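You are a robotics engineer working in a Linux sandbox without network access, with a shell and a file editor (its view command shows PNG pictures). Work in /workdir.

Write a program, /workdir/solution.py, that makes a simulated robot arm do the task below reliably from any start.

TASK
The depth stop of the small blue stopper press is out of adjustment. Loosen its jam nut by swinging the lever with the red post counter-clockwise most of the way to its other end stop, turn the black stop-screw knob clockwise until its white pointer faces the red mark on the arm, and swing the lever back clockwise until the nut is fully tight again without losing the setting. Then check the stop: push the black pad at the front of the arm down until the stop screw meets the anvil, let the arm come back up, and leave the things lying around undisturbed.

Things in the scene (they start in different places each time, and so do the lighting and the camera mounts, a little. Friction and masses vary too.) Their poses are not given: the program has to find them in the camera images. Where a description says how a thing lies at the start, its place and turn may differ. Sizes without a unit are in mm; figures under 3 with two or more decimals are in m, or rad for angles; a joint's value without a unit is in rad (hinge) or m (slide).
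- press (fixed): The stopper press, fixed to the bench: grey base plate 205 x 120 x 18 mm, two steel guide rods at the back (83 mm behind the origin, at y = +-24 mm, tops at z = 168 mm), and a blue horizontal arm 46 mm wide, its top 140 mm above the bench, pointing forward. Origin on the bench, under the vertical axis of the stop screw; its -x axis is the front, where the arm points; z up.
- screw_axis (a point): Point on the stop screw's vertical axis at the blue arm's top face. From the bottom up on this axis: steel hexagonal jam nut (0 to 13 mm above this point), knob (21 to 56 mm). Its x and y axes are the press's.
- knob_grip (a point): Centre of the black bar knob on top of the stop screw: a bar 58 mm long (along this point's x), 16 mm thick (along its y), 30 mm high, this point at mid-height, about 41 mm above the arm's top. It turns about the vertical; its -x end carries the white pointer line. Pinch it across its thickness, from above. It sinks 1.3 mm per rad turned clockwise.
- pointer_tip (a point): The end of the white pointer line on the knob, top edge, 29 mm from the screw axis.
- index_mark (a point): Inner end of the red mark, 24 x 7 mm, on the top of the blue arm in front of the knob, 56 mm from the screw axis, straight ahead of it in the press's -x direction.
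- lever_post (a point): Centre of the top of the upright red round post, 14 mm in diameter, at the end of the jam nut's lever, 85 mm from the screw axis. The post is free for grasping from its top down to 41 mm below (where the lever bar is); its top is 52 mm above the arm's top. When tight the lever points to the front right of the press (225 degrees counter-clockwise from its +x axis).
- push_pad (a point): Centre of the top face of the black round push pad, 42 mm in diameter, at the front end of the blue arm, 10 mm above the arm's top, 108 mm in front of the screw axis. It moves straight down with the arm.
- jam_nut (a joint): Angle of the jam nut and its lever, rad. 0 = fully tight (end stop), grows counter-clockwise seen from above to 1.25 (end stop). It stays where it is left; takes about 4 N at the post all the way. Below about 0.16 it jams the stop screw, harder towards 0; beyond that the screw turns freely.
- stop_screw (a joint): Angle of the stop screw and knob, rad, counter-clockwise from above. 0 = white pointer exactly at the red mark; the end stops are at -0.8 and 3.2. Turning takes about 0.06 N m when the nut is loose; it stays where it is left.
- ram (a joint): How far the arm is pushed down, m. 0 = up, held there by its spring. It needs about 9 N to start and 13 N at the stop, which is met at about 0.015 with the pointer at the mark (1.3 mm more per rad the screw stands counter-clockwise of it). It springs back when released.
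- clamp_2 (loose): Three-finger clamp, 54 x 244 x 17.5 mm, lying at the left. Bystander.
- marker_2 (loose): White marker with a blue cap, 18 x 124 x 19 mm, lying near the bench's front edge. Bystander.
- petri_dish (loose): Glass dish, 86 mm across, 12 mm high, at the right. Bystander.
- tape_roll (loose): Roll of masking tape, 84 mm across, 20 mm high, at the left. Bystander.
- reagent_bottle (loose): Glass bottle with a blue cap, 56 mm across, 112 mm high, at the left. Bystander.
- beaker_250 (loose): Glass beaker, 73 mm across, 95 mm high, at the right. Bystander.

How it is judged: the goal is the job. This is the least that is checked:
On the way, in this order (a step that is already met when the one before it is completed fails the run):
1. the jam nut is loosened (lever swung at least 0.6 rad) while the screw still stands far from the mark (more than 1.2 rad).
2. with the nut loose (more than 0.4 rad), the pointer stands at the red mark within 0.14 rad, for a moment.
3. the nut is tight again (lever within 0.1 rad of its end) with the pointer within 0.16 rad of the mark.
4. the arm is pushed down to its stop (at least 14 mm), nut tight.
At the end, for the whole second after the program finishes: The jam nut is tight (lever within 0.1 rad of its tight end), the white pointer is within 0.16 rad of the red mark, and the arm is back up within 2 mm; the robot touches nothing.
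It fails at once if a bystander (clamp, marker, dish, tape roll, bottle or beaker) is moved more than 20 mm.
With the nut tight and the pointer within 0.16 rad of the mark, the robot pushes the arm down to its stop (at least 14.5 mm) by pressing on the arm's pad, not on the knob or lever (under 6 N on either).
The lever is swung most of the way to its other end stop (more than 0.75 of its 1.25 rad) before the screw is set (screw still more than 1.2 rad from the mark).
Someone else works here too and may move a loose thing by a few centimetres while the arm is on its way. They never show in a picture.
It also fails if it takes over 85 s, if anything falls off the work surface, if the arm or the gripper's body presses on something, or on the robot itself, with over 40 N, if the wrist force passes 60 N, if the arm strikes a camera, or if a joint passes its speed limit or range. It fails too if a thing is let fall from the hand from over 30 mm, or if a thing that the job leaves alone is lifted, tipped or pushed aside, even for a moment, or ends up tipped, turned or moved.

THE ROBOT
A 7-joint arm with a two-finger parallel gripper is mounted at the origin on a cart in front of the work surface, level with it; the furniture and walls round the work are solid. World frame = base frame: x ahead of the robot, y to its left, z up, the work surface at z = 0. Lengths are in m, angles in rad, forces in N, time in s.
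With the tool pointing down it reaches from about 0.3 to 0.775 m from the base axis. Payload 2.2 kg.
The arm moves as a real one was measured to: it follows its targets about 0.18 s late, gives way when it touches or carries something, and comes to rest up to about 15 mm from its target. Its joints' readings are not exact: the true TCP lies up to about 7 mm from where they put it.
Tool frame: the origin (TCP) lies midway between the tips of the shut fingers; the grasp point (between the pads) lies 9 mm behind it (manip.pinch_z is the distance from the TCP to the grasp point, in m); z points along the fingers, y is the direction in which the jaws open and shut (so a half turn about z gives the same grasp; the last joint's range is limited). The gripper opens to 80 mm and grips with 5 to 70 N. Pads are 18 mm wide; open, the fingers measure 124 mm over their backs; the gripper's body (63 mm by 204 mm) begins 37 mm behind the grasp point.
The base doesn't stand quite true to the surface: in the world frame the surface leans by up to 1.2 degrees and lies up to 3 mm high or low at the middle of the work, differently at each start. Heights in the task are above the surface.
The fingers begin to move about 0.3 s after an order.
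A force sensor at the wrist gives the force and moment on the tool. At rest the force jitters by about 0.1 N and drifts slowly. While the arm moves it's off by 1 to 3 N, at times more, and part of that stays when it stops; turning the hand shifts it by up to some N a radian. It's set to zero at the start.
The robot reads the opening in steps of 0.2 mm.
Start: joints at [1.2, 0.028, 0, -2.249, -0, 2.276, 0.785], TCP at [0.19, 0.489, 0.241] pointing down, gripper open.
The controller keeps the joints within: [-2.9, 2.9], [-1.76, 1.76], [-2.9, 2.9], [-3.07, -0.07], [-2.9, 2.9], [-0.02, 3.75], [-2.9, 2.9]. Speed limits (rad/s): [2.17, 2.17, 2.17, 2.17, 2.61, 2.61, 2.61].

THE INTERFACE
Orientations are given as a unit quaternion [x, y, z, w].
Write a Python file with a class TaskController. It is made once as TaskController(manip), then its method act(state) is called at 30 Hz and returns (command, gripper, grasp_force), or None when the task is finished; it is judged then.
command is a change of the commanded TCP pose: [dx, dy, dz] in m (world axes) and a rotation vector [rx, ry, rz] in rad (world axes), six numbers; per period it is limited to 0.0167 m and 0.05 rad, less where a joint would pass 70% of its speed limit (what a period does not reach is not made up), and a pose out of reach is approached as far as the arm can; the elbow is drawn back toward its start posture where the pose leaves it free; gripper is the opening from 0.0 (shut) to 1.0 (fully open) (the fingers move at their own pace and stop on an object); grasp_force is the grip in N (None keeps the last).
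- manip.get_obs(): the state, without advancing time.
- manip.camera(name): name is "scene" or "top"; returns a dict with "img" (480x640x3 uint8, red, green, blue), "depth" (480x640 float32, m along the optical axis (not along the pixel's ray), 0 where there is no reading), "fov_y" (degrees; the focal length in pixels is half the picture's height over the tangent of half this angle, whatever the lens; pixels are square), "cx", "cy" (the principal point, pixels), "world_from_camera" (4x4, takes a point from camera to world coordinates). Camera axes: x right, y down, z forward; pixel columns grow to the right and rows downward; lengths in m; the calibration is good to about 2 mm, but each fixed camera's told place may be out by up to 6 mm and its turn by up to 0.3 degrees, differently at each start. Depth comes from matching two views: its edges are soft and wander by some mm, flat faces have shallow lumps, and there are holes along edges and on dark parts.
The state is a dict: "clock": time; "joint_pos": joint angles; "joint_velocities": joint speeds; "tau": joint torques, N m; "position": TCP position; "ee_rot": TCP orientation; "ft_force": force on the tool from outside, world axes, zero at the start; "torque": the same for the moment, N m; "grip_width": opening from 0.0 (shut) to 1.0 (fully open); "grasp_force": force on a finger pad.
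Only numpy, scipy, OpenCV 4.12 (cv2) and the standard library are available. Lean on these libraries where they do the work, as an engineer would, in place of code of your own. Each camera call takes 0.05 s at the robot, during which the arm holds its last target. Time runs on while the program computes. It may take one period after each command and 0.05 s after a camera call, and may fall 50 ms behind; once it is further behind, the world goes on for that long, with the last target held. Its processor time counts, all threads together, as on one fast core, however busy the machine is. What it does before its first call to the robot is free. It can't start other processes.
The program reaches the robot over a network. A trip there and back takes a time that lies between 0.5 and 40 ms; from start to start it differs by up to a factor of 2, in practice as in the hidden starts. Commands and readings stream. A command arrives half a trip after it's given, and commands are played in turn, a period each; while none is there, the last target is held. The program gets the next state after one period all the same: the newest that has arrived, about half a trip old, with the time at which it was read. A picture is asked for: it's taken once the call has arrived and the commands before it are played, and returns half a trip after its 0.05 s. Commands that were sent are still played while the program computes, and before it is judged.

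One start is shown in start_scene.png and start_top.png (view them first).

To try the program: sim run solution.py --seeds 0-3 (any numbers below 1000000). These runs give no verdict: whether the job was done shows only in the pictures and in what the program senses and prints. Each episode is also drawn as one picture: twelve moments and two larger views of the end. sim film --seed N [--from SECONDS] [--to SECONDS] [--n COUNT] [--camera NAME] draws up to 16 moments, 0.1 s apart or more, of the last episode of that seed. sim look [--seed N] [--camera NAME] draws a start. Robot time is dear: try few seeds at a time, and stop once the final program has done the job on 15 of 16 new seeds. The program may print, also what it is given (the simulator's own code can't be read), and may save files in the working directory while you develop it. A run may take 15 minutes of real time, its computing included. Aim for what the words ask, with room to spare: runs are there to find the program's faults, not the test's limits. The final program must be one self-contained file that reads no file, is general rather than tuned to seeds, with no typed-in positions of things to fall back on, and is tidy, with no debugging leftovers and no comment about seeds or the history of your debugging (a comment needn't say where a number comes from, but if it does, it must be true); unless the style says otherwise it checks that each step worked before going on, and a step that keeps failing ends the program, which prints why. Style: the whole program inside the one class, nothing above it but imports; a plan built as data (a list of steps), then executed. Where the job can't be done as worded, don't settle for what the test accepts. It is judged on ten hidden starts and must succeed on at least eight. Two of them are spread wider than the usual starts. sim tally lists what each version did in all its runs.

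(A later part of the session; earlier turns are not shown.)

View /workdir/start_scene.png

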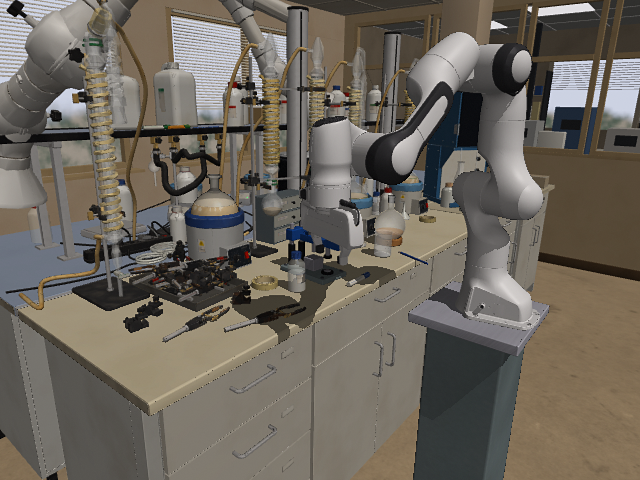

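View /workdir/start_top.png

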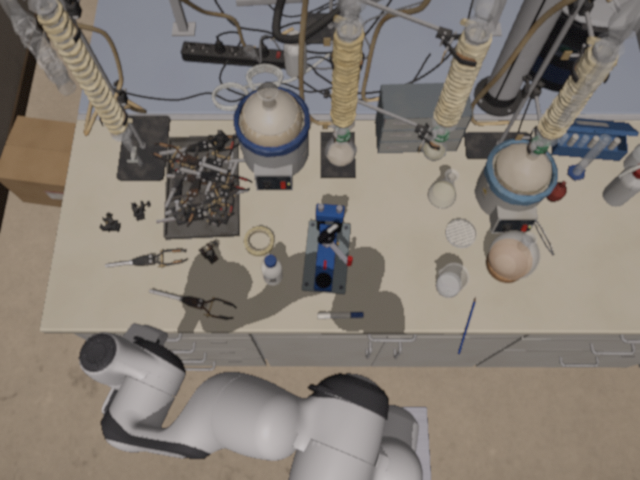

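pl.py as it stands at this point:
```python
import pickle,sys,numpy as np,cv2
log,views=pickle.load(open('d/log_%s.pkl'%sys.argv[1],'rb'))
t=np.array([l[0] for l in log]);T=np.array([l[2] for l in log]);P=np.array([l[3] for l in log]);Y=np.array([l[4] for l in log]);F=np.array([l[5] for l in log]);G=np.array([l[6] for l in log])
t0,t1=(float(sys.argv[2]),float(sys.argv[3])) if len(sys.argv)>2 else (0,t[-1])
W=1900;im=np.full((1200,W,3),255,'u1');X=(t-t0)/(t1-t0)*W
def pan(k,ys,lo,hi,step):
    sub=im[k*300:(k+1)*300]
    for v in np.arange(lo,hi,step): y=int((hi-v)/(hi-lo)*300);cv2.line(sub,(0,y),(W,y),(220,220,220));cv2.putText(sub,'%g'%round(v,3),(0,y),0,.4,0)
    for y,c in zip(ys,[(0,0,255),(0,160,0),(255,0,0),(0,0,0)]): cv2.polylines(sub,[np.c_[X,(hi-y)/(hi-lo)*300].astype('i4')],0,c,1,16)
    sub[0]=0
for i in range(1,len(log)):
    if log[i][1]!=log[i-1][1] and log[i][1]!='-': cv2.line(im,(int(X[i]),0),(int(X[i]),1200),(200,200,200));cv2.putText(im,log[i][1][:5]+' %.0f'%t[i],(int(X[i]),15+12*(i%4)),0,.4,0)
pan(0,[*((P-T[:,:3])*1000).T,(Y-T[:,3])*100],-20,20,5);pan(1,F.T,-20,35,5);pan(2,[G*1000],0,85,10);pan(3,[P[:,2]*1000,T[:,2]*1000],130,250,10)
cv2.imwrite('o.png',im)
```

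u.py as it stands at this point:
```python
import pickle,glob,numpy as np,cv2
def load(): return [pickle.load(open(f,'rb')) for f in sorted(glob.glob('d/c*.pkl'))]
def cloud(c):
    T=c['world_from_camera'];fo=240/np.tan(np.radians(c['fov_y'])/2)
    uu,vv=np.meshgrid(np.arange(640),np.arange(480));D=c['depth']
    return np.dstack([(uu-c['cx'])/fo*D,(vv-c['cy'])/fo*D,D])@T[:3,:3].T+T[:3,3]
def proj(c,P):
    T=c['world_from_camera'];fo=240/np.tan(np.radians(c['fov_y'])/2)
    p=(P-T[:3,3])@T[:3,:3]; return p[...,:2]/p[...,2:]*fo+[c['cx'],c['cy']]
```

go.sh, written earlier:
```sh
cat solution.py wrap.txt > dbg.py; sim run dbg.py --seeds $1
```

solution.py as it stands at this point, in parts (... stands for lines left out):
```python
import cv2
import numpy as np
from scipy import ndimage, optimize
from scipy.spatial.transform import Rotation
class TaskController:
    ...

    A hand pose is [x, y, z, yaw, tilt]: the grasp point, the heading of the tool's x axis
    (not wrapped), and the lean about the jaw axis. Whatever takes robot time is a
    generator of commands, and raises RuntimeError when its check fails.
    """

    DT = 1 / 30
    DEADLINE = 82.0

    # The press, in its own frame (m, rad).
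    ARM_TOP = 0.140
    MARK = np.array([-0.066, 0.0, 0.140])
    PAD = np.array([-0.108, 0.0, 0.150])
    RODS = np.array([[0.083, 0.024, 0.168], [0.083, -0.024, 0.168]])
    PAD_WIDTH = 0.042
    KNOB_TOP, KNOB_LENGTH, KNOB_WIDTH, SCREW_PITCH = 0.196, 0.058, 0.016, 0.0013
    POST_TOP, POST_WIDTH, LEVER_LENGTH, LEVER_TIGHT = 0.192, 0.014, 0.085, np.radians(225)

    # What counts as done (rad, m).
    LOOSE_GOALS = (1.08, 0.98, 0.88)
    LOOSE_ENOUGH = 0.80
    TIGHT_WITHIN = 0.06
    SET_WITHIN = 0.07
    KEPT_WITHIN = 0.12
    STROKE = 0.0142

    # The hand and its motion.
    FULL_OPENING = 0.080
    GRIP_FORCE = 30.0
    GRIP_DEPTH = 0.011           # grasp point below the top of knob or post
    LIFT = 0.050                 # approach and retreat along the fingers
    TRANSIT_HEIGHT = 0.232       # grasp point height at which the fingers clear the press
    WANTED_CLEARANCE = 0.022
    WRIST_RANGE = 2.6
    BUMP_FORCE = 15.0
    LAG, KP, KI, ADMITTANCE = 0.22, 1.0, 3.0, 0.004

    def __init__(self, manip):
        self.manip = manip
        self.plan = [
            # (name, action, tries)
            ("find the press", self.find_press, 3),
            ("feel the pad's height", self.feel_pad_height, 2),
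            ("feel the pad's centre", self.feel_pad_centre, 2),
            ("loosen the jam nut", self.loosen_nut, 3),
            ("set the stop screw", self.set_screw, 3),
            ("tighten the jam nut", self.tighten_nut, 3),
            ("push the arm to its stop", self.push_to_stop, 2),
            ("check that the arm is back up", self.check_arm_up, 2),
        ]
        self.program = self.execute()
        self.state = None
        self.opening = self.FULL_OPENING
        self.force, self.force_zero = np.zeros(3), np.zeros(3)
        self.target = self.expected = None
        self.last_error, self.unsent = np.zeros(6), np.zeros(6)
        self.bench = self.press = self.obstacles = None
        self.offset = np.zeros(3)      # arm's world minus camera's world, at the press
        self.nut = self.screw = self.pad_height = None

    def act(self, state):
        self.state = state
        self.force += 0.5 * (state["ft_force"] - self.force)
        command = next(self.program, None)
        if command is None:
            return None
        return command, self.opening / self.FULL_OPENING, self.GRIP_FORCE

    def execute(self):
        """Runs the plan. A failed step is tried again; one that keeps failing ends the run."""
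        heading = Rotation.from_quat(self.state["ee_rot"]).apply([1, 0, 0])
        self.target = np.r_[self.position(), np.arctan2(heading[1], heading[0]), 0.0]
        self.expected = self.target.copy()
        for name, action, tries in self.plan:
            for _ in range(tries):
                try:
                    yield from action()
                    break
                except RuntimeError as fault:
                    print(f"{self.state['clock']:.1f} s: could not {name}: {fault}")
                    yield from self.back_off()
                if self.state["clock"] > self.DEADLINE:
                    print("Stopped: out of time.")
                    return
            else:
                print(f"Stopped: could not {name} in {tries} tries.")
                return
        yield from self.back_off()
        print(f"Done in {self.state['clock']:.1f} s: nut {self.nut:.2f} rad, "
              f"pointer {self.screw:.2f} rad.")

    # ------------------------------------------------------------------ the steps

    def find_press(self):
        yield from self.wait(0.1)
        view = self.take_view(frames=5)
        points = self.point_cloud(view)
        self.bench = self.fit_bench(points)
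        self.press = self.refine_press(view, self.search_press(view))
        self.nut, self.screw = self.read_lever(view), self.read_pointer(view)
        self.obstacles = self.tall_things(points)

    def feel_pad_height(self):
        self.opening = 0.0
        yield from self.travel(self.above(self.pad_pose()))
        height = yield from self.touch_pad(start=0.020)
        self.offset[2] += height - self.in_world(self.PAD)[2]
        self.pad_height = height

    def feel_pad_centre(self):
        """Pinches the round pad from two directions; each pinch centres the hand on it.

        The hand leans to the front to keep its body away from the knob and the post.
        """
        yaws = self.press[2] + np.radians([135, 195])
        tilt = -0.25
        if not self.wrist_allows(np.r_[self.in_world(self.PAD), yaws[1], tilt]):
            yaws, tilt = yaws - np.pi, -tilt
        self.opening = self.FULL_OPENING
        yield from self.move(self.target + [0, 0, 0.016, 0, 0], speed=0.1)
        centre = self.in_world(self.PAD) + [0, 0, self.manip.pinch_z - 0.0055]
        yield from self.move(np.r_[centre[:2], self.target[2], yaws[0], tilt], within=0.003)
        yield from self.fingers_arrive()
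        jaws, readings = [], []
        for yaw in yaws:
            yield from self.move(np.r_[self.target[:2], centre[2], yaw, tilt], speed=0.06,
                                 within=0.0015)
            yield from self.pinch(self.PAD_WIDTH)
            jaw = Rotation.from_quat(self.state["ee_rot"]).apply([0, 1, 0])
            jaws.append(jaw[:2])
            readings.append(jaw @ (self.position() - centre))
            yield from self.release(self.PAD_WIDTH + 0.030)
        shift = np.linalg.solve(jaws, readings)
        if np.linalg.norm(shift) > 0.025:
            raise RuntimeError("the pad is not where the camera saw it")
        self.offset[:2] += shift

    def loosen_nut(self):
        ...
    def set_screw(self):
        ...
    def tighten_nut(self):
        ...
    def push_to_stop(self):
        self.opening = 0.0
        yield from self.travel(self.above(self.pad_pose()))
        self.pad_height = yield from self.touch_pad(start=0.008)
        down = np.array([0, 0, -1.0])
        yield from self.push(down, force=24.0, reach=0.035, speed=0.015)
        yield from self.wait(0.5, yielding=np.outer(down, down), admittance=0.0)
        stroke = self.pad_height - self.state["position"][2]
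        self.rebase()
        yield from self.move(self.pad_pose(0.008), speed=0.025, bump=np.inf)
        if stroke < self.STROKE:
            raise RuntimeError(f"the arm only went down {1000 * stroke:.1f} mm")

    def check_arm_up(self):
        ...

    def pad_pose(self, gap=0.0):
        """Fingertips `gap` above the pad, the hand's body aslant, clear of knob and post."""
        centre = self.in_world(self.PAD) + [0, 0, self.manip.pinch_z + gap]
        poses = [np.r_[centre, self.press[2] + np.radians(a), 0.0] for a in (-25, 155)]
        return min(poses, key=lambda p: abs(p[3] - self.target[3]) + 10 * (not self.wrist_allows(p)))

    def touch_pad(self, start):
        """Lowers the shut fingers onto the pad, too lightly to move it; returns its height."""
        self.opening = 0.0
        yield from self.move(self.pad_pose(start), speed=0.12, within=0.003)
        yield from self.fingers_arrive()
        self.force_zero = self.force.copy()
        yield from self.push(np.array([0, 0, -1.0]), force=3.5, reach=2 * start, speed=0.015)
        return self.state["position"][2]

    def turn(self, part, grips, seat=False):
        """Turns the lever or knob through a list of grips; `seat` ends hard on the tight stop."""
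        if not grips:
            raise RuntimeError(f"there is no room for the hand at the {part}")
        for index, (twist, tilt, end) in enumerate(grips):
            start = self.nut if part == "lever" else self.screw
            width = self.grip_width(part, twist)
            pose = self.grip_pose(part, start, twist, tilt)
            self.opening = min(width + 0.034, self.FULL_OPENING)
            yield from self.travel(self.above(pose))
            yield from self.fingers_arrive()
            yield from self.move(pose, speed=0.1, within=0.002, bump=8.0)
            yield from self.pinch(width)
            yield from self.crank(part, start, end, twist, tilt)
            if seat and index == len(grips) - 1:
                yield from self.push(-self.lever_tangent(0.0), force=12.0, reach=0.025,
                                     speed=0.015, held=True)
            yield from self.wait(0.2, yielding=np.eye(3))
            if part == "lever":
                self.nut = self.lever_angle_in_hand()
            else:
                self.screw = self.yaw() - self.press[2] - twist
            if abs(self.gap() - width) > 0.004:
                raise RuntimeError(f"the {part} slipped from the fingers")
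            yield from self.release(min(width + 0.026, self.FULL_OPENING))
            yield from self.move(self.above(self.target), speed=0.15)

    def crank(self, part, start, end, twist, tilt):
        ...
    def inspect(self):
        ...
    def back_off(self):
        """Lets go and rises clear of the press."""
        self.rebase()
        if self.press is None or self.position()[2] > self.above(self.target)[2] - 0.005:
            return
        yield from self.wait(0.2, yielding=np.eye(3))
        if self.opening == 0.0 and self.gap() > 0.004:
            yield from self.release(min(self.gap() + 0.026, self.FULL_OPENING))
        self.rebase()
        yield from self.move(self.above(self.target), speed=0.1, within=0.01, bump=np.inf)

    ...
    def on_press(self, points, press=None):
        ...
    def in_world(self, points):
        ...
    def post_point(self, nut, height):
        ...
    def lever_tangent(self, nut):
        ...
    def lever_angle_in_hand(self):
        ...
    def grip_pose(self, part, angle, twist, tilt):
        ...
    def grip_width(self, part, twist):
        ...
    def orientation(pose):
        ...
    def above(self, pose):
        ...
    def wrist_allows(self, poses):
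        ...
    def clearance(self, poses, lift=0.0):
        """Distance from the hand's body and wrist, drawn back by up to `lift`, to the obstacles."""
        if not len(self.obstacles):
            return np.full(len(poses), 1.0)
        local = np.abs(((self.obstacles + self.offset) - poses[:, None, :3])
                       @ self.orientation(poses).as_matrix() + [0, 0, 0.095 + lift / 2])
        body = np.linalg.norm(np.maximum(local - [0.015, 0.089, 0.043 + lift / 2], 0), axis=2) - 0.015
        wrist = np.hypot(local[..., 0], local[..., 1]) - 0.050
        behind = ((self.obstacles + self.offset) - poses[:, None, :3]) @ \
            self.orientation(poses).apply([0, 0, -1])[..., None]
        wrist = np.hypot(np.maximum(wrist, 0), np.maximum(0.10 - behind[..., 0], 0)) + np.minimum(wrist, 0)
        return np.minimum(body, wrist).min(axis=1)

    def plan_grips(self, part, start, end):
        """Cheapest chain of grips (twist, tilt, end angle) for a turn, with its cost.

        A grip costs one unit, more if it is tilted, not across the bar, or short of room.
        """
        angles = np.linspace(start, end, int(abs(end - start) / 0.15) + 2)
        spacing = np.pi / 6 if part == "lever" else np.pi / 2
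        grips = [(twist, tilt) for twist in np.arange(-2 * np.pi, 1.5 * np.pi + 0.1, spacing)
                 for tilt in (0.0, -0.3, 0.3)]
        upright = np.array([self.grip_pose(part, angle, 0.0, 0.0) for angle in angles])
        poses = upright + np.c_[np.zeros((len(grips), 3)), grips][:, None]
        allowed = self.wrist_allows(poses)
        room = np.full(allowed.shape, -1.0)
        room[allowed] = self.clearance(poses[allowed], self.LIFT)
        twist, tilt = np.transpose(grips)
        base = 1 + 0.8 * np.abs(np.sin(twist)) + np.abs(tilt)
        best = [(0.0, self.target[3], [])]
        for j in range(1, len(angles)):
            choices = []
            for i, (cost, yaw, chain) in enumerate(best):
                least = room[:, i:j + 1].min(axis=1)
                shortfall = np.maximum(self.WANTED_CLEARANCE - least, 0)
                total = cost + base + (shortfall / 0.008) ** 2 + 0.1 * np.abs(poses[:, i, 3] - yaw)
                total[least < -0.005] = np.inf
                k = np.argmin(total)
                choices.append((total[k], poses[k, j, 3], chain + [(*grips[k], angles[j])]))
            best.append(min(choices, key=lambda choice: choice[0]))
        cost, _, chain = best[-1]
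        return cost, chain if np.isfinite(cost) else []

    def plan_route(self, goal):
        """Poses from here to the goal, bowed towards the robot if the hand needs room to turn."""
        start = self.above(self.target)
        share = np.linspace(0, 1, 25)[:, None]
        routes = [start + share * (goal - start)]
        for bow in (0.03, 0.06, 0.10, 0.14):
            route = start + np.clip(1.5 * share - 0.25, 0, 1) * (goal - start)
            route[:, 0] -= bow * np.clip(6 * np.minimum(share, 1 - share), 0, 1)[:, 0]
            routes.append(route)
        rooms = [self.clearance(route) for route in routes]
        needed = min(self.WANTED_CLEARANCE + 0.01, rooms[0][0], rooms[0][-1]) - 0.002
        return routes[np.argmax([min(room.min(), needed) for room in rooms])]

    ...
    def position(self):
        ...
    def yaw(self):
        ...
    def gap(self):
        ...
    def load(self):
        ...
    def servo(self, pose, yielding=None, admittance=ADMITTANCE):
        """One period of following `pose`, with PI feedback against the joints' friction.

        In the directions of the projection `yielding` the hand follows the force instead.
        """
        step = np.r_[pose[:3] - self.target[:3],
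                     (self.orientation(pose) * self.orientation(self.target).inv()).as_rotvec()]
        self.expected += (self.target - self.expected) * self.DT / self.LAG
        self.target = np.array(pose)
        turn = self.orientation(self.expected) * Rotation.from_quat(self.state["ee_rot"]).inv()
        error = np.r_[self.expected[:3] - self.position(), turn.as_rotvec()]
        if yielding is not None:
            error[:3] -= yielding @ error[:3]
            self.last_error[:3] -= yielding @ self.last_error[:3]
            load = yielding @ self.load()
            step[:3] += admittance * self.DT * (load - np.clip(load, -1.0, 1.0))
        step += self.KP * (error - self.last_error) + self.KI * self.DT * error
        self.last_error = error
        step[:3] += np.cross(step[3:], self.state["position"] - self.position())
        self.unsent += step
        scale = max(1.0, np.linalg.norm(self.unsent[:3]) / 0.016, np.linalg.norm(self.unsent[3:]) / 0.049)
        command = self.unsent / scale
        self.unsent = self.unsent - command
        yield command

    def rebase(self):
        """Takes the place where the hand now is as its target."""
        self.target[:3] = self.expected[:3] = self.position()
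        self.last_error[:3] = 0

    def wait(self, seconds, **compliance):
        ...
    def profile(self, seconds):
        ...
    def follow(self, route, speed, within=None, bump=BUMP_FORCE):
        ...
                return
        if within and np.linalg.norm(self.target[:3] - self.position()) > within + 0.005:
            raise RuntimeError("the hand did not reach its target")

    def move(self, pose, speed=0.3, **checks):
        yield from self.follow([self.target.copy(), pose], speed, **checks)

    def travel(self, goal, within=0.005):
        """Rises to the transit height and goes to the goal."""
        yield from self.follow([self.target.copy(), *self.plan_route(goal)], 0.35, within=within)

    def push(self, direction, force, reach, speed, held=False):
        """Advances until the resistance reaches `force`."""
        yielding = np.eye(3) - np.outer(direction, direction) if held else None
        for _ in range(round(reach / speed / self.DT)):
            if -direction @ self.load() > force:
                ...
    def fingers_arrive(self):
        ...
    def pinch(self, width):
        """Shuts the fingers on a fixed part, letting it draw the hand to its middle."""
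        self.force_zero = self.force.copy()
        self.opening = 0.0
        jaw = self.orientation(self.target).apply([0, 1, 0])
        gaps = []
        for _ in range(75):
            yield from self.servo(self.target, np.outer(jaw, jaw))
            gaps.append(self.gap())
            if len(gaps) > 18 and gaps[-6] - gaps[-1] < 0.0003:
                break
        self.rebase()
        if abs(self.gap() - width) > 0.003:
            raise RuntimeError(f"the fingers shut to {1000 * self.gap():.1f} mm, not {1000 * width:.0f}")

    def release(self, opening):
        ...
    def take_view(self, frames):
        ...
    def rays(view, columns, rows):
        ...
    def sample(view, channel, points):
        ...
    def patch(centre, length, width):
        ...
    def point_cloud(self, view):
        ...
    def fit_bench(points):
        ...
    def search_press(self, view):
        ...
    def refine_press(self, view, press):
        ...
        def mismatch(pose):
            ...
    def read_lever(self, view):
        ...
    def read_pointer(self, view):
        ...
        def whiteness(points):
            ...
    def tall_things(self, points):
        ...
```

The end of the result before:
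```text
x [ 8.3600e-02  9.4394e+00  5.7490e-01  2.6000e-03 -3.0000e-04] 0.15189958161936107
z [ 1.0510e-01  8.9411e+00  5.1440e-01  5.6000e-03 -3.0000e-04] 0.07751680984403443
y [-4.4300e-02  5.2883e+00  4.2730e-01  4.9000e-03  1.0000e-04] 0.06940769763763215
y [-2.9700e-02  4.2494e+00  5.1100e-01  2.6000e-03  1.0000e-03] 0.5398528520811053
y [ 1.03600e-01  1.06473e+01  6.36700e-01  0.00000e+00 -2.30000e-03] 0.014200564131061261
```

```bash
cd /workdir; python3 - <<'E'
s=open('solution.py').read()
def rep(a,b):
    global s
    assert s.count(a)==1,a
    s=s.replace(a,b)
rep("    LAG, KP, KI, ADMITTANCE = 0.22, 1.0, 3.0, 0.004\n","""    KP, KI, KI_STUCK = 0.3, 2.2, 5.0
    SMALL_ERROR = np.array([0.002, 0.002, 0.002, 0.015, 0.015, 0.015])
    ADMITTANCE = 0.004           # m/s per N
""")
rep("self.target = self.expected = None","self.target = self.recent_targets = self.last_measured = None")
rep("        self.expected = self.target.copy()\n","        self.recent_targets = np.tile(self.target, (9, 1))\n        self.last_measured = self.state\n")
rep("""        self.expected += (self.target - self.expected) * self.DT / self.LAG
        self.target = np.array(pose)
        turn = self.orientation(self.expected) * Rotation.from_quat(self.state["ee_rot"]).inv()
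        error = np.r_[self.expected[:3] - self.position(), turn.as_rotvec()]
""","""        self.recent_targets = np.vstack([self.recent_targets[1:], self.target])
        self.target = np.array(pose)
        expected = self.recent_targets[:6].mean(axis=0)      # the arm runs about 0.2 s late
        unturn = Rotation.from_quat(self.state["ee_rot"]).inv()
        error = np.r_[expected[:3] - self.position(), (self.orientation(expected) * unturn).as_rotvec()]
        motion = np.r_[self.last_measured["position"] - self.state["position"],
                       (Rotation.from_quat(self.last_measured["ee_rot"]) * unturn).as_rotvec()]
        self.last_measured = self.state
""")
rep("""        self.last_error = error
""","""        stuck = np.abs(motion) < self.SMALL_ERROR * self.DT
        step += stuck * self.KI_STUCK * self.DT * np.clip(error, -self.SMALL_ERROR, self.SMALL_ERROR)
        self.last_error = error
""")
rep("self.target[:3] = self.expected[:3] = self.position()","self.target[:3] = self.recent_targets[:, :3] = self.position()")
rep("force=24.0, reach=0.035, speed=0.015)","force=22.0, reach=0.045, speed=0.015, held=True)")
rep("yield from self.wait(0.5, yielding=np.outer(down, down), admittance=0.0)","yield from self.wait(0.5, yielding=np.eye(3), admittance=0.0)")
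rep("""        self.offset[:2] += shift
""","""        self.offset[:2] += shift
        yield from self.rise()
""")
rep("            yield from self.move(self.above(self.target), speed=0.15)\n","            yield from self.rise()\n")
rep("""        yield from self.move(self.above(self.target), speed=0.1, within=0.01, bump=np.inf)
""","""        yield from self.rise(bump=np.inf)
""")
rep('''    def travel(self, goal, within=0.005):
        """Rises to the transit height and goes to the goal."""
        yield from self.follow([self.target.copy(), *self.plan_route(goal)], 0.35, within=within)
''','''    def rise(self, **checks):
        yield from self.move(self.above(self.target), speed=0.13, within=0.012, **checks)

    def travel(self, goal, within=0.005):
        yield from self.follow(self.plan_route(goal), 0.32, within=within)
''')
rep("        start = self.above(self.target)\n","        start = self.target\n")
rep("if abs(self.gap() - width) > 0.003:","if abs(self.gap() - width) > 0.004:")
rep("reach=2 * start, speed=0.015)","reach=2 * start + 0.008, speed=0.015)")
rep("force=12.0, reach=0.025","force=12.0, reach=0.030")
open('solution.py','w').write(s)
E
sh go.sh 0,2,3
```

```text
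seed 0: ran (58.96 s, 0.12 s of it while the program computed)
  peaks (forces smoothed over 0.04 s; joint_speed as a share of its limit): {'wrist_N': 25.68, 'joint_speed': 0.63}
  printed:
      0.1  0.1s find_press (array([ 0.646, -0.015, -0.536]), 'nut 0.035 screw 2.360')
      6.1  1.3s push z 154.3 F [-1.8 -0.   4.1]
     10.8  0.9s pinch gap 41.0
     14.3  0.9s pinch gap 41.0
     15.9  9.9s feel_pad_centre [-1.8  0.5  7.5]
     21.1  0.9s pinch gap 13.3
     25.0  9.0s turn ('lever', [[0.0, 0.0, 1.08]], 'nut 1.077 screw 2.360')
     28.4  0.9s pinch gap 15.8
     33.6  8.7s turn ('knob', [[0.0, 0.0, 0.0]], 'nut 1.077 screw 0.001')
     35.4  1.7s inspect nut 1.075 screw -0.010
     40.9  0.9s pinch gap 13.3
     43.6  0.3s push z 175.2 F [  4.9 -11.4   0.2]
     45.2  9.8s turn ('lever', [[0.0, 0.0, 0.0]], 'nut 0.023 screw -0.010')
     46.8  1.6s inspect nut 0.005 screw -0.010
     50.5  0.9s push z 154.6 F [-1.3  0.   3.9]
     52.1  1.6s push z 138.3 F [-2.2 -0.3 22.5]
     56.5  1.0s push z 154.3 F [-2.3 -0.9  3.7]
    Done in 57.6 s: nut 0.01 rad, pointer -0.01 rad.
    log 6458 q7 -1.85 1.95 minclear 0.015
seed 2: ran (57.96 s, 0.12 s of it while the program computed)
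  peaks (forces smoothed over 0.04 s; joint_speed as a share of its limit): {'wrist_N': 24.09, 'joint_speed': 0.65}
  printed:
      0.1  0.1s find_press (array([ 0.619,  0.073, -0.066]), 'nut 0.020 screw 2.160')
      6.1  1.3s push z 151.1 F [-1.7 -0.4  3.5]
     10.4  0.9s pinch gap 41.0
     13.2  0.9s pinch gap 41.0
     14.8  8.8s feel_pad_centre [-3.3 -0.9  6. ]
     19.9  0.9s pinch gap 13.3
     23.8  9.0s turn ('lever', [[0.0, 0.0, 1.08]], 'nut 1.070 screw 2.160')
     27.7  0.9s pinch gap 15.8
     32.7  8.9s turn ('knob', [[0.0, 0.0, 0.0]], 'nut 1.070 screw -0.007')
     34.4  1.7s inspect nut 1.080 screw -0.010
     39.9  0.9s pinch gap 13.3
     42.7  0.5s push z 172.7 F [ 9.2 -8.1 -1.6]
     44.3  9.9s turn ('lever', [[0.0, 0.0, 0.0]], 'nut 0.010 screw -0.010')
     45.9  1.6s inspect nut 0.000 screw -0.010
     49.7  0.9s push z 151.3 F [-1.7 -0.7  4.7]
     51.2  1.5s push z 135.1 F [-3.  -0.4 22.2]
     55.5  1.0s push z 151.0 F [-2.1 -0.4  3.7]
    Done in 56.6 s: nut 0.00 rad, pointer -0.01 rad.
    log 6193 q7 -2.45 1.63 minclear 0.014
seed 3: ran (58.88 s, 0.13 s of it while the program computed)
  peaks (forces smoothed over 0.04 s; joint_speed as a share of its limit): {'wrist_N': 25.84, 'joint_speed': 0.69}
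  printed:
      0.1  0.1s find_press (array([ 0.663, -0.1  ,  0.08 ]), 'nut 0.005 screw 1.640')
      6.8  1.6s push z 149.6 F [-3.   0.5  4.6]
     11.3  0.9s pinch gap 41.0
     15.0  0.9s pinch gap 41.0
     16.6  9.8s feel_pad_centre [ 4.5  2.2 -0.7]
     21.6  0.9s pinch gap 13.6
     25.5  8.9s turn ('lever', [[-2.09, 0.3, 1.08]], 'nut 1.047 screw 1.640')
     29.1  0.8s pinch gap 57.7
     33.5  8.0s turn ('knob', [[-1.57, 0.0, 0.0]], 'nut 1.047 screw -0.005')
     35.5  1.9s inspect nut 1.085 screw 0.010
     40.9  0.9s pinch gap 13.3
     44.0  0.7s push z 172.9 F [10.3 -6.6 -3.2]
     45.6 10.1s turn ('lever', [[-2.09, 0.3, 0.0]], 'nut -0.004 screw 0.010')
     47.4  1.9s inspect nut -0.010 screw 0.010
     51.0  0.8s push z 149.9 F [-0.9 -0.1  3.9]
     52.6  1.6s push z 133.5 F [-1.9  0.4 22.4]
     56.4  0.8s push z 149.4 F [-1.8  0.3  3.8]
    Done in 57.6 s: nut -0.01 rad, pointer 0.01 rad.
    log 6631 q7 0.03 2.09 minclear 0.017
seed 0 drawn, picture: /workdir/pics/film_21_0.png
seed 2 drawn, picture: /workdir/pics/film_21_2.png
seed 3 drawn, picture: /workdir/pics/film_21_3.png
3 run
```

```bash
cd /workdir; python3 pl.py 6631; cat > vv.py <<'E'
import pickle,sys,numpy as np,cv2
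rows=[]
for n in sys.argv[1:]:
    log,views=pickle.load(open('d/log_%s.pkl'%n,'rb'));row=[]
    p=[l[3] for l in log if l[1]=='crank'];p=np.mean(p,0)
    for v in [views[0],views[1],views[-1]]:
        T=v['world_from_camera'];q=(p-T[:3,3])@T[:3,:3];u,w=(q[:2]/q[2]*v['focal']+[v['cx'],v['cy']]).astype(int)
        row.append(cv2.resize(v['img'][w-55:w+65,u-70:u+50,::-1],(400,400),interpolation=cv2.INTER_CUBIC))
    row.append(cv2.resize(views[-1]['img'][...,::-1],(533,400)))
    rows.append(np.hstack(row))
cv2.imwrite('o2.png',np.vstack(rows))
E
python3 vv.py 6458 6193 6631
```

View /workdir/o.png

View /workdir/o2.png

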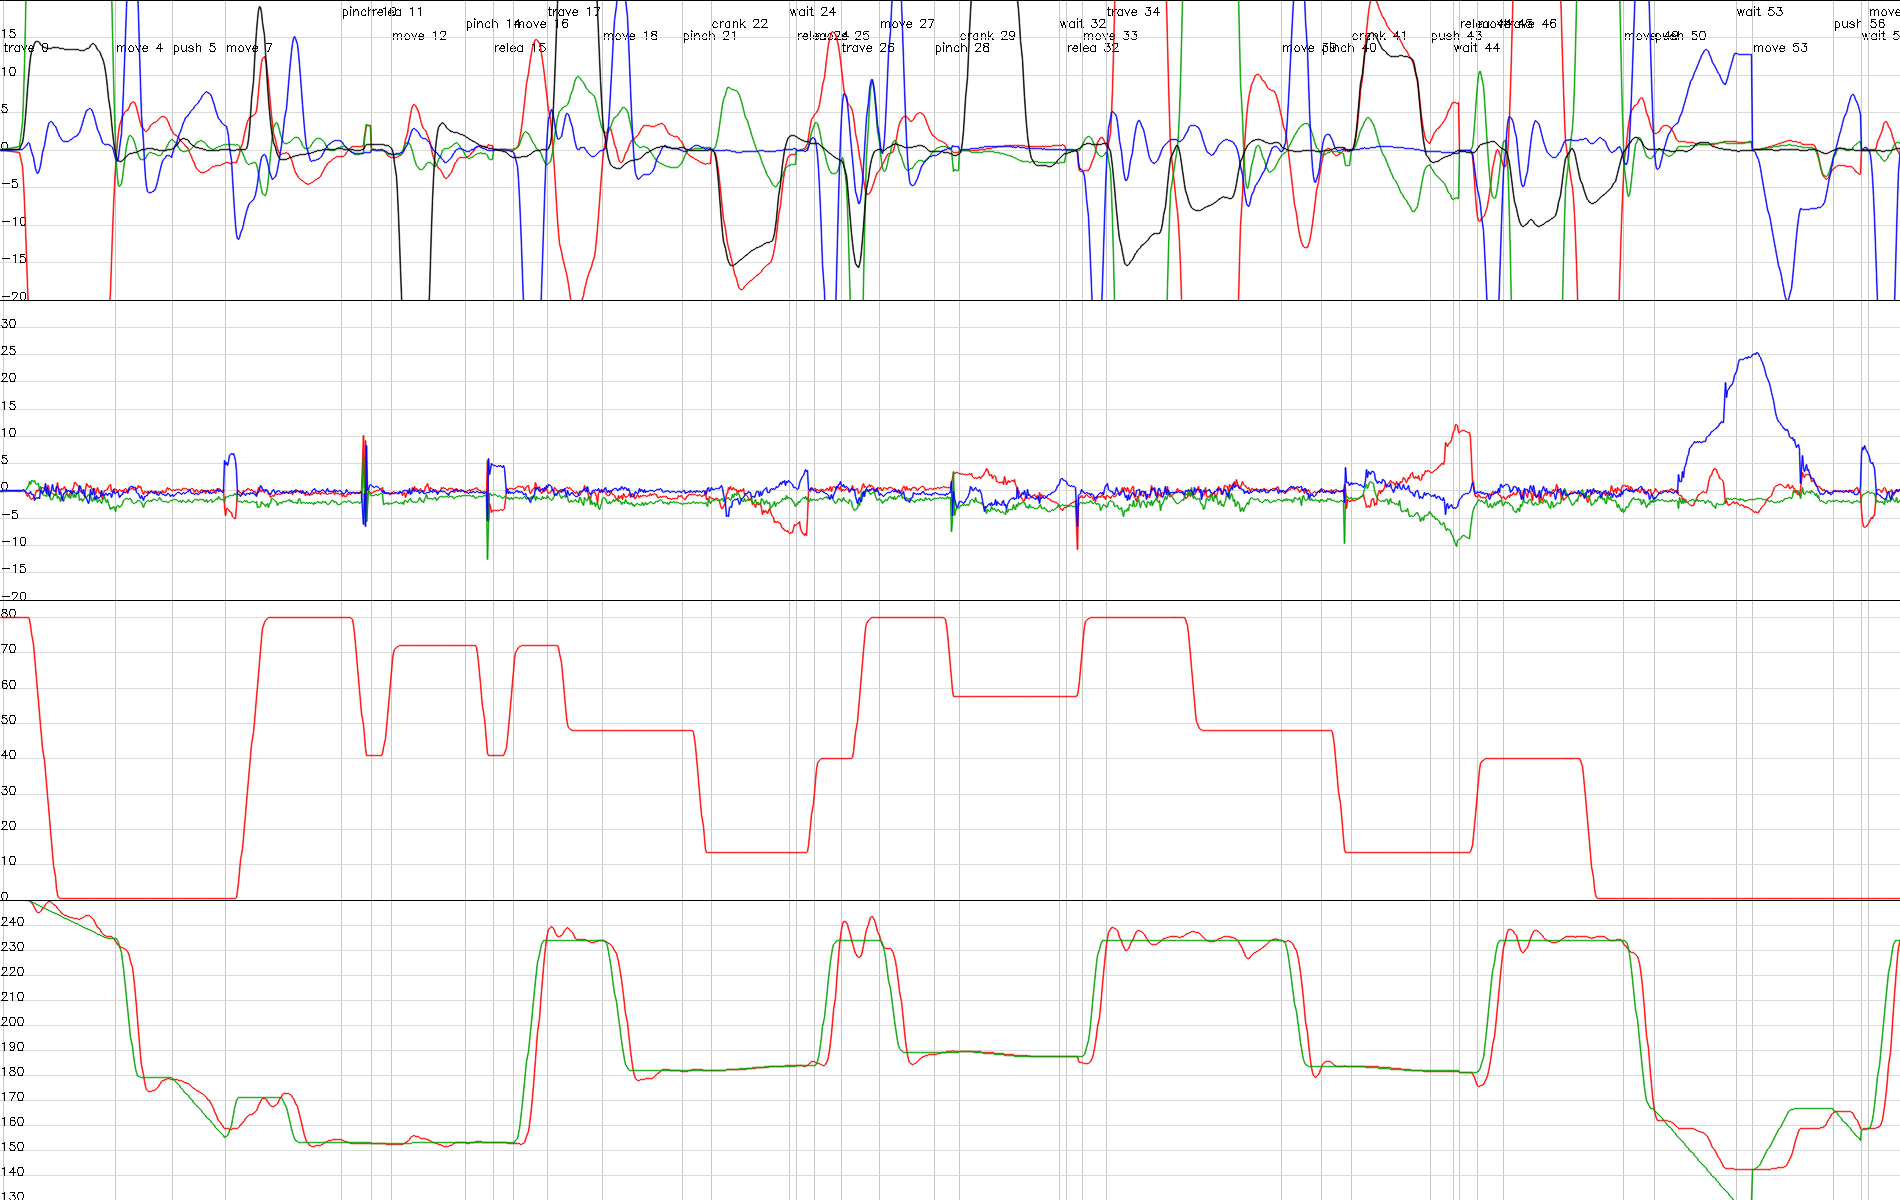

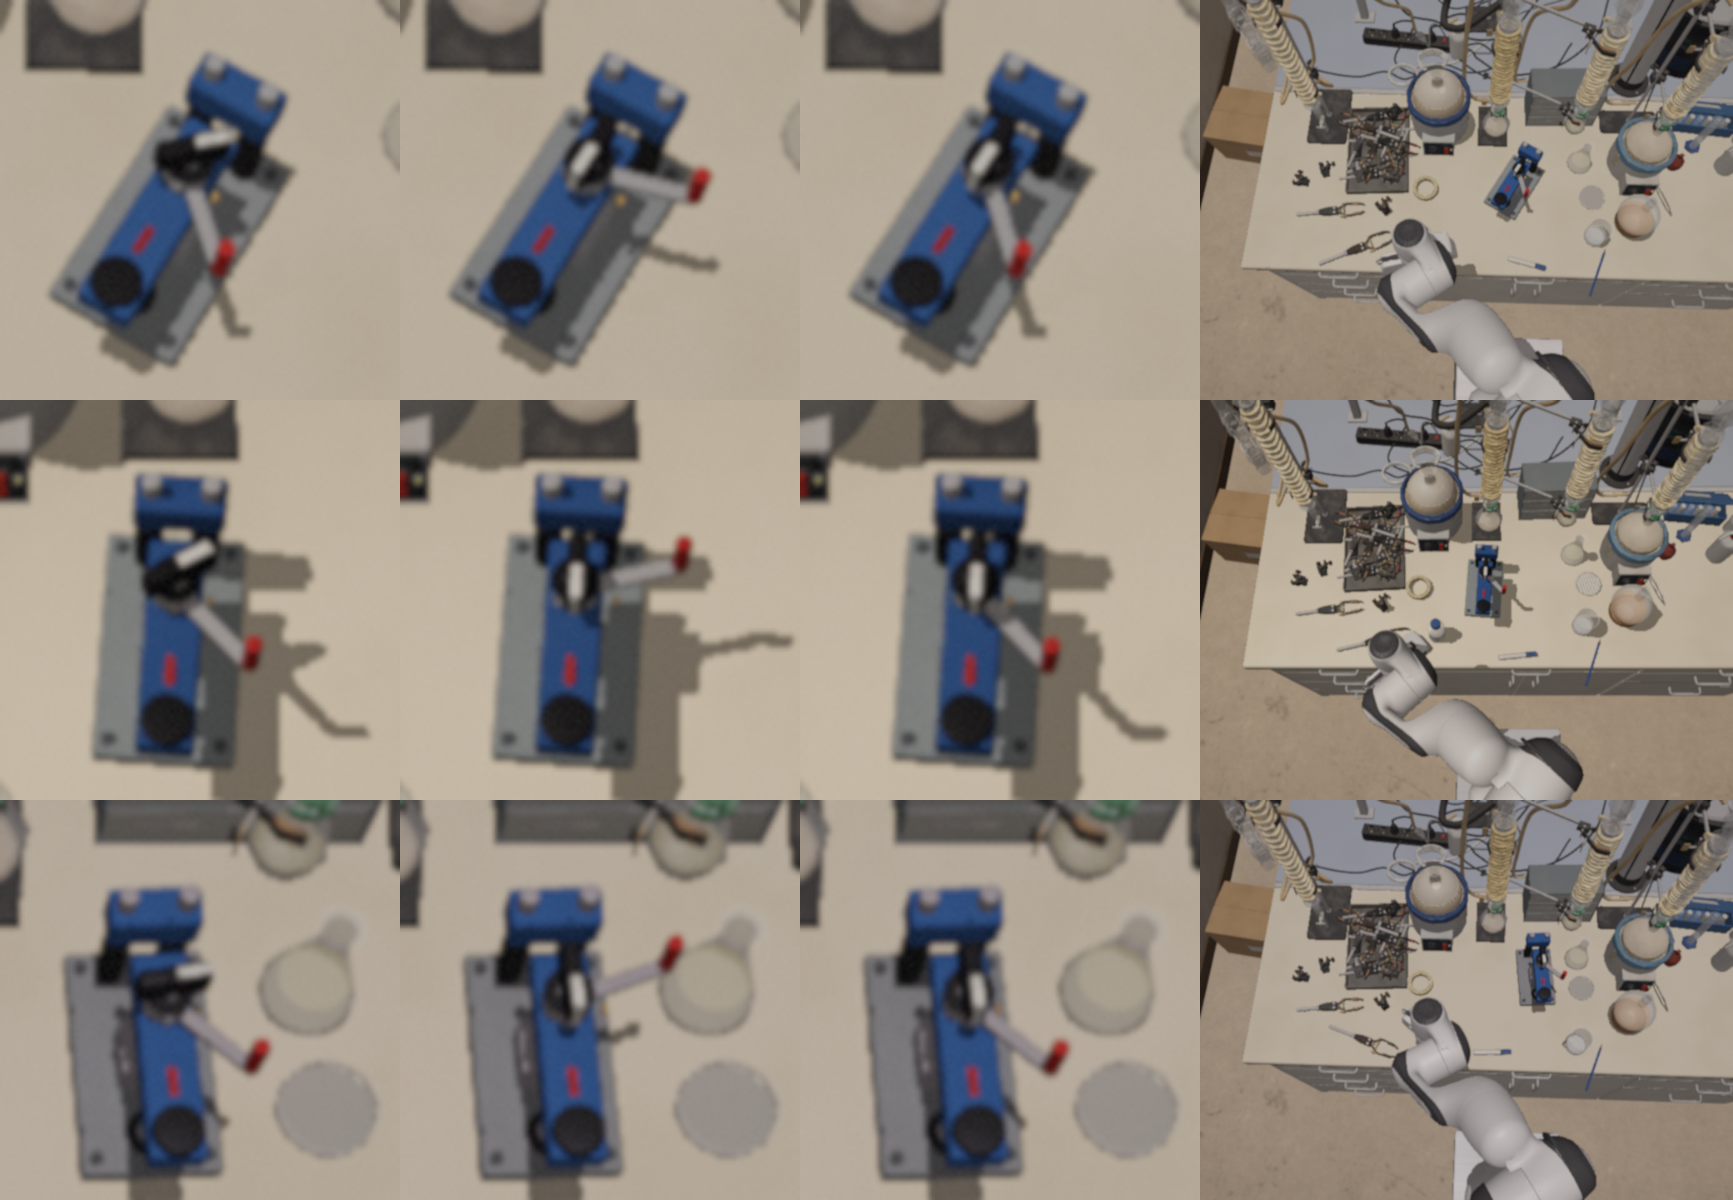

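```bash
cd /workdir; python3 - <<'E'
s=open('solution.py').read()
def rep(a,b):
    global s
    assert s.count(a)==1,a
    s=s.replace(a,b)
def between(a,b,new):
    global s
    i=s.index(a);j=s.index(b,i);s=s[:i]+new+s[j:]
between("            # (name, action, tries)","        ]\n        self.program",'''            # (name, action, tries, whether to look at the press again before another try)
            ("find the press", self.find_press, 3, False),
            ("feel the pad's height", self.feel_pad_height, 2, False),
            ("feel the pad's centre", self.feel_pad_centre, 3, False),
            ("loosen the jam nut", self.loosen_nut, 3, True),
            ("set the stop screw", self.set_screw, 3, True),
            ("tighten the jam nut", self.tighten_nut, 3, True),
            ("push the arm to its stop", self.push_to_stop, 2, False),
            ("check that the arm is back up", self.check_arm_up, 2, False),
''')
rep("DEADLINE = 82.0","DEADLINE = 81.0")
between("    def execute(self):","    # ------------------------------------------------------------------ the steps",'''    def execute(self):
        """Runs the plan within the time allowed and leaves the hand clear of the press."""
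        heading = Rotation.from_quat(self.state["ee_rot"]).apply([1, 0, 0])
        self.target = np.r_[self.position(), np.arctan2(heading[1], heading[0]), 0.0]
        self.recent_targets = np.tile(self.target, (9, 1))
        self.last_measured = self.state
        try:
            for step in self.plan:
                for command in self.attempt(*step):
                    yield command
                    if self.state["clock"] > self.DEADLINE:
                        raise RuntimeError(f"no time left to {step[0]}")
            print(f"Done in {self.state['clock']:.1f} s: nut {self.nut:.2f} rad, "
                  f"pointer {self.screw:.2f} rad, stroke {1000 * self.stroke:.1f} mm.")
        except RuntimeError as fault:
            print(f"Stopped: {fault}.")
        try:
            yield from self.back_off()
        except RuntimeError as fault:
            print(f"Could not back off: {fault}.")

    def attempt(self, name, action, tries, look_again):
        """Runs one step until its checks pass, or gives up."""
        for done in range(tries):
            try:
                if done:
                    yield from self.back_off()
                    if look_again:
                        yield from self.inspect()
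                yield from action()
                return
            except RuntimeError as fault:
                print(f"{self.state['clock']:.1f} s, trying to {name}: {fault}.")
        raise RuntimeError(f"could not {name} in {tries} tries")

''')
rep("self.nut = self.screw = self.pad_height = None","self.nut = self.screw = self.pad_height = self.stroke = None")
between("        yaws = self.press[2] + np.radians([135","        jaws, readings = [], []",'''        yaws = self.pad_pose()[3] + self.PAD_PINCH_TURNS
        tilt = self.PAD_PINCH_TILT * np.sign(np.cos(yaws[0] - self.press[2]))
        centre = self.in_world(self.PAD) + [0, 0, self.manip.pinch_z - 0.0055]
        self.opening = self.FULL_OPENING
        yield from self.move(self.pad_pose(0.014), speed=0.1)
        yield from self.move(np.r_[self.target[:3], yaws[0], tilt], within=0.004)
        yield from self.fingers_arrive()
''')
rep("yield from self.release(self.PAD_WIDTH + 0.030)","yield from self.release(self.FULL_OPENING)")
rep("speed=0.06,\n                                 within=0.0015)","speed=0.04,\n                                 within=0.002)")
rep("    WANTED_CLEARANCE","    PAD_PINCH_TURNS, PAD_PINCH_TILT = np.radians([-20, 40]), 0.25\n    WANTED_CLEARANCE")
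between("        poses = [np.r_[centre, self.press[2]","\n    def touch_pad",'''        poses = np.array([np.r_[centre, self.press[2] + yaw, 0.0] for yaw in np.radians([-25, 155])])
        allowed = np.all([self.wrist_allows(poses + [0, 0, 0, turn, self.PAD_PINCH_TILT])
                          for turn in self.PAD_PINCH_TURNS], axis=0)
        return poses[np.argmin(np.abs(poses[:, 3] - self.target[3]) + 10 * ~allowed)]
''')
rep("self.pad_height = yield from self.touch_pad(start=0.008)","self.pad_height = yield from self.touch_pad(start=0.012)")
rep('''        stroke = self.pad_height - self.state["position"][2]
''','''        self.stroke = self.pad_height - self.state["position"][2]
''')
rep('''        if stroke < self.STROKE:
            raise RuntimeError(f"the arm only went down {1000 * stroke:.1f} mm")''','''        if self.stroke < self.STROKE:
            raise RuntimeError(f"the arm only went down {1000 * self.stroke:.1f} mm")''')
rep("STROKE = 0.0142","STROKE = 0.0145")
rep("self.move(self.pad_pose(start), speed=0.12, within=0.003)","self.move(self.pad_pose(start), speed=0.1, within=0.003)")
between("        local = np.abs(((self.obstacles","        return np.minimum(body, wrist)",'''        local = (self.obstacles + self.offset - poses[:, None, :3]) @ self.orientation(poses).as_matrix()
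        core = np.abs(local + [0, 0, 0.095 + lift / 2]) - [0.015, 0.089, 0.043 + lift / 2]
        body = np.linalg.norm(np.maximum(core, 0), axis=2) - 0.015
        radial = np.hypot(local[..., 0], local[..., 1]) - 0.050
        below = local[..., 2] + 0.100
        wrist = np.where(below > 0, np.hypot(np.maximum(radial, 0), below), radial)
''')
rep('''        """Distance from the hand's body and wrist, drawn back by up to `lift`, to the obstacles."""''','''        """Least distance to an obstacle for each pose, also when drawn back by up to `lift`.

        The hand's body is taken as a rounded box, the wrist as a cylinder behind it.
        """''')
open('solution.py','w').write(s)
E
cat > off2.py <<'E'
from u import *
from solution import TaskController as TC
class M:
    pinch_z=.0088
    def __init__(s,d): s.d=d;s.i=0
    def camera(s,n): s.i+=1;return s.d[n][s.i%len(s.d[n])]
d=load()[3];c=TC(M(d))
while c.obstacles is None: c.act(d['st'])
pts=c.point_cloud(c.take_view(3));pts=pts[(pts[:,2]>.2)&(pts[:,0]>.6)|(pts[:,2]>.23)]
for yaw in(-1.1,-.6,0,.4,.8,1.1):
  print('yaw',yaw)
  for x in(.70,.68,.66,.64,.60,.45):
    o=[]
    for y in(.28,.18,.1,.05,0,-.05,-.1,-.14,-.18):
        c.press=np.array([x,y,yaw]);c.obstacles=c.tall_things(pts);c.target[3]=1.2
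        op=[c.plan_grips('lever',0,g) for g in c.LOOSE_GOALS];g=op[np.argmin([k+.8*i for i,(k,_) in enumerate(op)])][1]
        k=c.plan_grips('knob',2.2,0)[1]
        def mc(part,s,g):
            m=.099
            for tw,ti,e in g: m=min(m,c.clearance(np.array([c.grip_pose(part,a,tw,ti) for a in np.linspace(s,e,15)]),.05).min());s=e
            return m*1000 if g else -9
        pp=c.pad_pose();t=.25*np.sign(np.cos(pp[3]-.35-yaw));pc=min(.099,c.clearance(np.array([pp,pp+[0,0,0,-.35,t],pp+[0,0,0,.7,t]]),.08).min())
        o.append('%d:%2.0f %d:%2.0f p%2.0f'%(len(g),mc('lever',0,g),len(k),mc('knob',2.2,k),pc*1000))
    print(x,' | '.join(o))
E
python3 off2.py
```

```text
yaw -1.1
0.7 1:60 1:17 p74 | 1:23 2:13 p36 | 1:52 2:12 p43 | 1:60 2:10 p 7 | 1:24 2:17 p-15 | 1:22 2: 6 p-15 | 1:24 2:15 p-3 | 1:40 2: 1 p14 | 1:43 2: 5 p18
0.68 1:74 1:28 p90 | 1:27 2:25 p56 | 1:66 2:22 p61 | 1:74 2:22 p20 | 1:39 2:19 p-4 | 1:18 2:16 p-8 | 1:39 2:25 p 6 | 1:59 2:14 p33 | 1:52 2:14 p26
0.66 1:88 1:43 p99 | 1:46 1:20 p76 | 1:80 2:27 p71 | 1:88 2:24 p35 | 1:55 2:24 p15 | 1:38 1:15 p11 | 1:55 2:19 p19 | 1:79 2:18 p50 | 1:64 2:23 p39
0.64 1:99 1:61 p99 | 1:65 1:33 p96 | 1:95 1:12 p84 | 1:99 1:12 p51 | 1:73 1:13 p34 | 1:58 1:29 p30 | 1:72 2:26 p36 | 1:95 2:27 p61 | 1:77 2:28 p54
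0.6 1:99 1:98 p99 | 1:99 1:63 p99 | 1:99 1:35 p99 | 1:99 1:34 p87 | 1:99 1:45 p73 | 1:98 1:59 p69 | 1:99 1:35 p72 | 1:99 1:23 p91 | 1:99 1:25 p89
0.45 1:99 1:99 p99 | 1:99 1:99 p99 | 1:99 1:99 p99 | 1:99 1:99 p99 | 1:99 1:99 p99 | 1:99 1:99 p99 | 1:99 1:99 p99 | 1:99 1:99 p99 | 1:99 1:99 p99
yaw -0.6
0.7 1:36 2:24 p99 | 1:21 2:13 p82 | 1:20 2:11 p76 | 1:39 2: 3 p38 | 1:29 2: 8 p16 | 1:37 1:-1 p24 | 1:36 2:11 p41 | 1:19 2: 3 p61 | 1:40 2:-5 p44
0.68 1:46 1:22 p99 | 1:33 1:20 p99 | 1:26 2:21 p88 | 1:49 2:18 p53 | 1:37 2:14 p36 | 1:26 1:11 p43 | 1:21 2:25 p61 | 1:33 2:15 p78 | 1:42 2:11 p59
0.66 1:54 1:39 p99 | 1:22 1:20 p99 | 1:33 2:23 p99 | 1:58 2:25 p69 | 1:24 1:16 p56 | 1:45 1:15 p63 | 1:22 2:26 p80 | 1:39 2:18 p95 | 1:47 2:28 p74
0.64 1:65 1:57 p99 | 1:18 1:33 p99 | 1:45 2:32 p99 | 1:66 2:27 p87 | 1:30 1:20 p76 | 1:19 1:28 p82 | 1:36 2:33 p97 | 1:47 2:24 p99 | 1:52 2:20 p92
0.6 1:93 1:95 p99 | 1:54 1:63 p99 | 1:74 1:34 p99 | 1:93 1:33 p99 | 1:66 1:50 p99 | 1:49 1:59 p99 | 1:52 1:35 p99 | 1:73 1:22 p99 | 1:69 1:21 p99
0.45 1:99 1:99 p99 | 1:99 1:99 p99 | 1:99 1:99 p99 | 1:99 1:99 p99 | 1:99 1:99 p99 | 1:99 1:99 p99 | 1:99 1:99 p99 | 1:99 1:99 p99 | 1:99 1:99 p99
yaw 0
0.7 1:29 2:22 p99 | 1:19 2:12 p99 | 1:25 3: 8 p94 | 1:28 2:11 p66 | 1:23 3:18 p59 | 1:15 2: 6 p75 | 1:15 2:11 p95 | 1:28 2:-5 p87 | 1:26 2: 3 p71
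0.68 1:24 1:21 p99 | 1:21 2:27 p99 | 1:25 2:16 p99 | 1:22 2:22 p85 | 1:21 2:20 p79 | 1:18 2:16 p92 | 1:17 2:15 p99 | 1:35 2:11 p99 | 1:32 2:14 p90
0.66 1:20 1:39 p99 | 1:22 1:19 p99 | 1:29 2:25 p99 | 1:19 2:24 p99 | 1:22 2:26 p99 | 1:20 1:15 p99 | 1:25 2:24 p99 | 1:39 2:27 p99 | 1:33 2:28 p99
0.64 1:37 1:57 p99 | 1:21 1:32 p99 | 1:23 2:27 p99 | 1:24 2:26 p99 | 1:23 1:15 p99 | 1:33 1:29 p99 | 1:40 1:28 p99 | 1:26 2:22 p99 | 1:28 2:20 p99
0.6 1:73 1:94 p99 | 1:20 1:62 p99 | 1:23 1:33 p99 | 1:42 1:32 p99 | 1:49 1:46 p99 | 1:28 1:59 p99 | 1:25 1:35 p99 | 1:19 1:22 p99 | 1:36 1:20 p99
0.45 1:99 1:99 p99 | 1:99 1:99 p99 | 1:99 1:99 p99 | 1:99 1:99 p99 | 1:99 1:99 p99 | 1:99 1:99 p99 | 1:99 1:99 p99 | 1:99 1:99 p99 | 1:99 1:99 p99
yaw 0.4
0.7 1: 9 1:20 p98 | 1:-1 2:13 p58 | 1:13 2:11 p88 | 1:16 2:12 p81 | 2: 9 2:15 p72 | 2:-0 2: 6 p66 | 0:-9 2:10 p76 | 1:17 2: 2 p75 | 1:14 2: 5 p69
0.68 1:23 1:21 p99 | 1:10 2:29 p78 | 1:22 2:19 p99 | 1:22 2:20 p99 | 2:15 2:25 p91 | 1:10 2:16 p85 | 1: 3 2:26 p96 | 1:15 2:10 p95 | 1:15 2:12 p84
0.66 1:27 1:38 p99 | 1:19 1:19 p98 | 1:21 2:22 p99 | 1:18 2:23 p99 | 1:21 2:29 p99 | 1:15 1:15 p99 | 1:18 2:25 p99 | 1:23 2:18 p99 | 1:21 2:28 p99
0.64 1:26 1:56 p99 | 1:35 1:32 p99 | 1:30 1:16 p99 | 1:27 2:26 p99 | 1:23 1:11 p99 | 1:33 1:29 p99 | 1:23 2:32 p99 | 1:24 2:25 p99 | 1:23 2:19 p99
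0.6 1:52 1:94 p99 | 1:20 1:62 p99 | 1:21 1:33 p99 | 1:20 1:32 p99 | 1:41 1:46 p99 | 1:28 1:59 p99 | 1:20 1:35 p99 | 1:32 1:22 p99 | 1:21 1:20 p99
0.45 1:99 1:99 p99 | 1:99 1:99 p99 | 1:99 1:99 p99 | 1:99 1:99 p99 | 1:99 1:99 p99 | 1:99 1:99 p99 | 1:99 1:99 p99 | 1:99 1:99 p99 | 1:99 1:99 p99
yaw 0.8
0.7 1: 9 2:25 p51 | 3:-5 2:13 p12 | 0:-9 2:12 p62 | 2: 9 3:10 p50 | 1: 3 2:14 p24 | 0:-9 1:-2 p22 | 0:-9 2:12 p45 | 2: 8 2: 2 p60 | 2: 5 2:-1 p25
0.68 1:23 1:21 p66 | 2: 5 2:22 p32 | 0:-9 2:20 p75 | 1: 3 3:20 p66 | 2:13 2:28 p42 | 2: 5 2:16 p40 | 0:-9 2:23 p59 | 1: 2 2:16 p72 | 2:12 3:12 p38
0.66 1:27 1:38 p82 | 2:16 1:19 p52 | 1: 6 2:25 p88 | 1:16 2:20 p83 | 2:18 2:29 p61 | 2:16 1:15 p60 | 0:-9 2:28 p76 | 1: 8 2:18 p82 | 1:13 2:15 p52
0.64 1:26 1:56 p99 | 2:23 1:32 p72 | 1:21 2:32 p99 | 1:31 1:15 p99 | 1:16 1:22 p80 | 2:25 1:29 p79 | 1: 8 2:23 p93 | 1:20 2:22 p95 | 1:22 2:29 p67
0.6 1:51 1:94 p99 | 1:20 1:62 p99 | 1:35 1:33 p99 | 1:20 1:32 p99 | 1:27 1:46 p99 | 1:28 1:59 p99 | 1:40 1:35 p99 | 1:32 1:22 p99 | 1:34 1:20 p99
0.45 1:99 1:99 p99 | 1:99 1:99 p99 | 1:99 1:99 p99 | 1:99 1:99 p99 | 1:99 1:99 p99 | 1:99 1:99 p99 | 1:99 1:99 p99 | 1:99 1:99 p99 | 1:99 1:99 p99
yaw 1.1
0.7 1: 4 2:24 p14 | 3:-2 2:13 p-15 | 0:-9 2:12 p42 | 2: 7 2:10 p 7 | 1:-3 3:12 p-15 | 0:-9 2: 3 p-15 | 0:-9 2: 8 p26 | 2: 3 2: 2 p21 | 1: 0 2:-1 p-4
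0.68 1:21 1:21 p31 | 2:-1 1:23 p-4 | 0:-9 2:20 p49 | 1: 2 2:21 p20 | 2: 9 3:18 p 2 | 2: 4 1:11 p 4 | 0:-9 2:24 p31 | 0:-9 2:16 p37 | 1: 3 2:12 p11
0.66 1:29 1:38 p48 | 1:10 1:22 p16 | 0:-9 2:24 p60 | 1:11 2:18 p36 | 3:14 1:20 p21 | 1: 6 1:23 p22 | 0:-9 2:23 p43 | 0:-9 2:18 p54 | 1: 9 2:29 p25
0.64 1:26 1:56 p65 | 1:14 1:32 p36 | 2: 6 2:32 p73 | 1:21 2:29 p54 | 1: 8 1:30 p41 | 1:17 1:30 p42 | 2: 4 2:22 p59 | 2: 3 2:23 p68 | 1:17 2:22 p38
0.6 1:51 1:94 p98 | 1:20 1:62 p76 | 1:28 1:32 p99 | 1:33 1:31 p91 | 1:24 1:45 p80 | 1:33 1:59 p81 | 1:17 1:35 p94 | 1:30 1:22 p93 | 1:34 1:20 p66
0.45 1:99 1:99 p99 | 1:99 1:99 p99 | 1:99 1:99 p99 | 1:99 1:99 p99 | 1:99 1:99 p99 | 1:99 1:99 p99 | 1:99 1:99 p99 | 1:99 1:99 p99 | 1:99 1:99 p99
```

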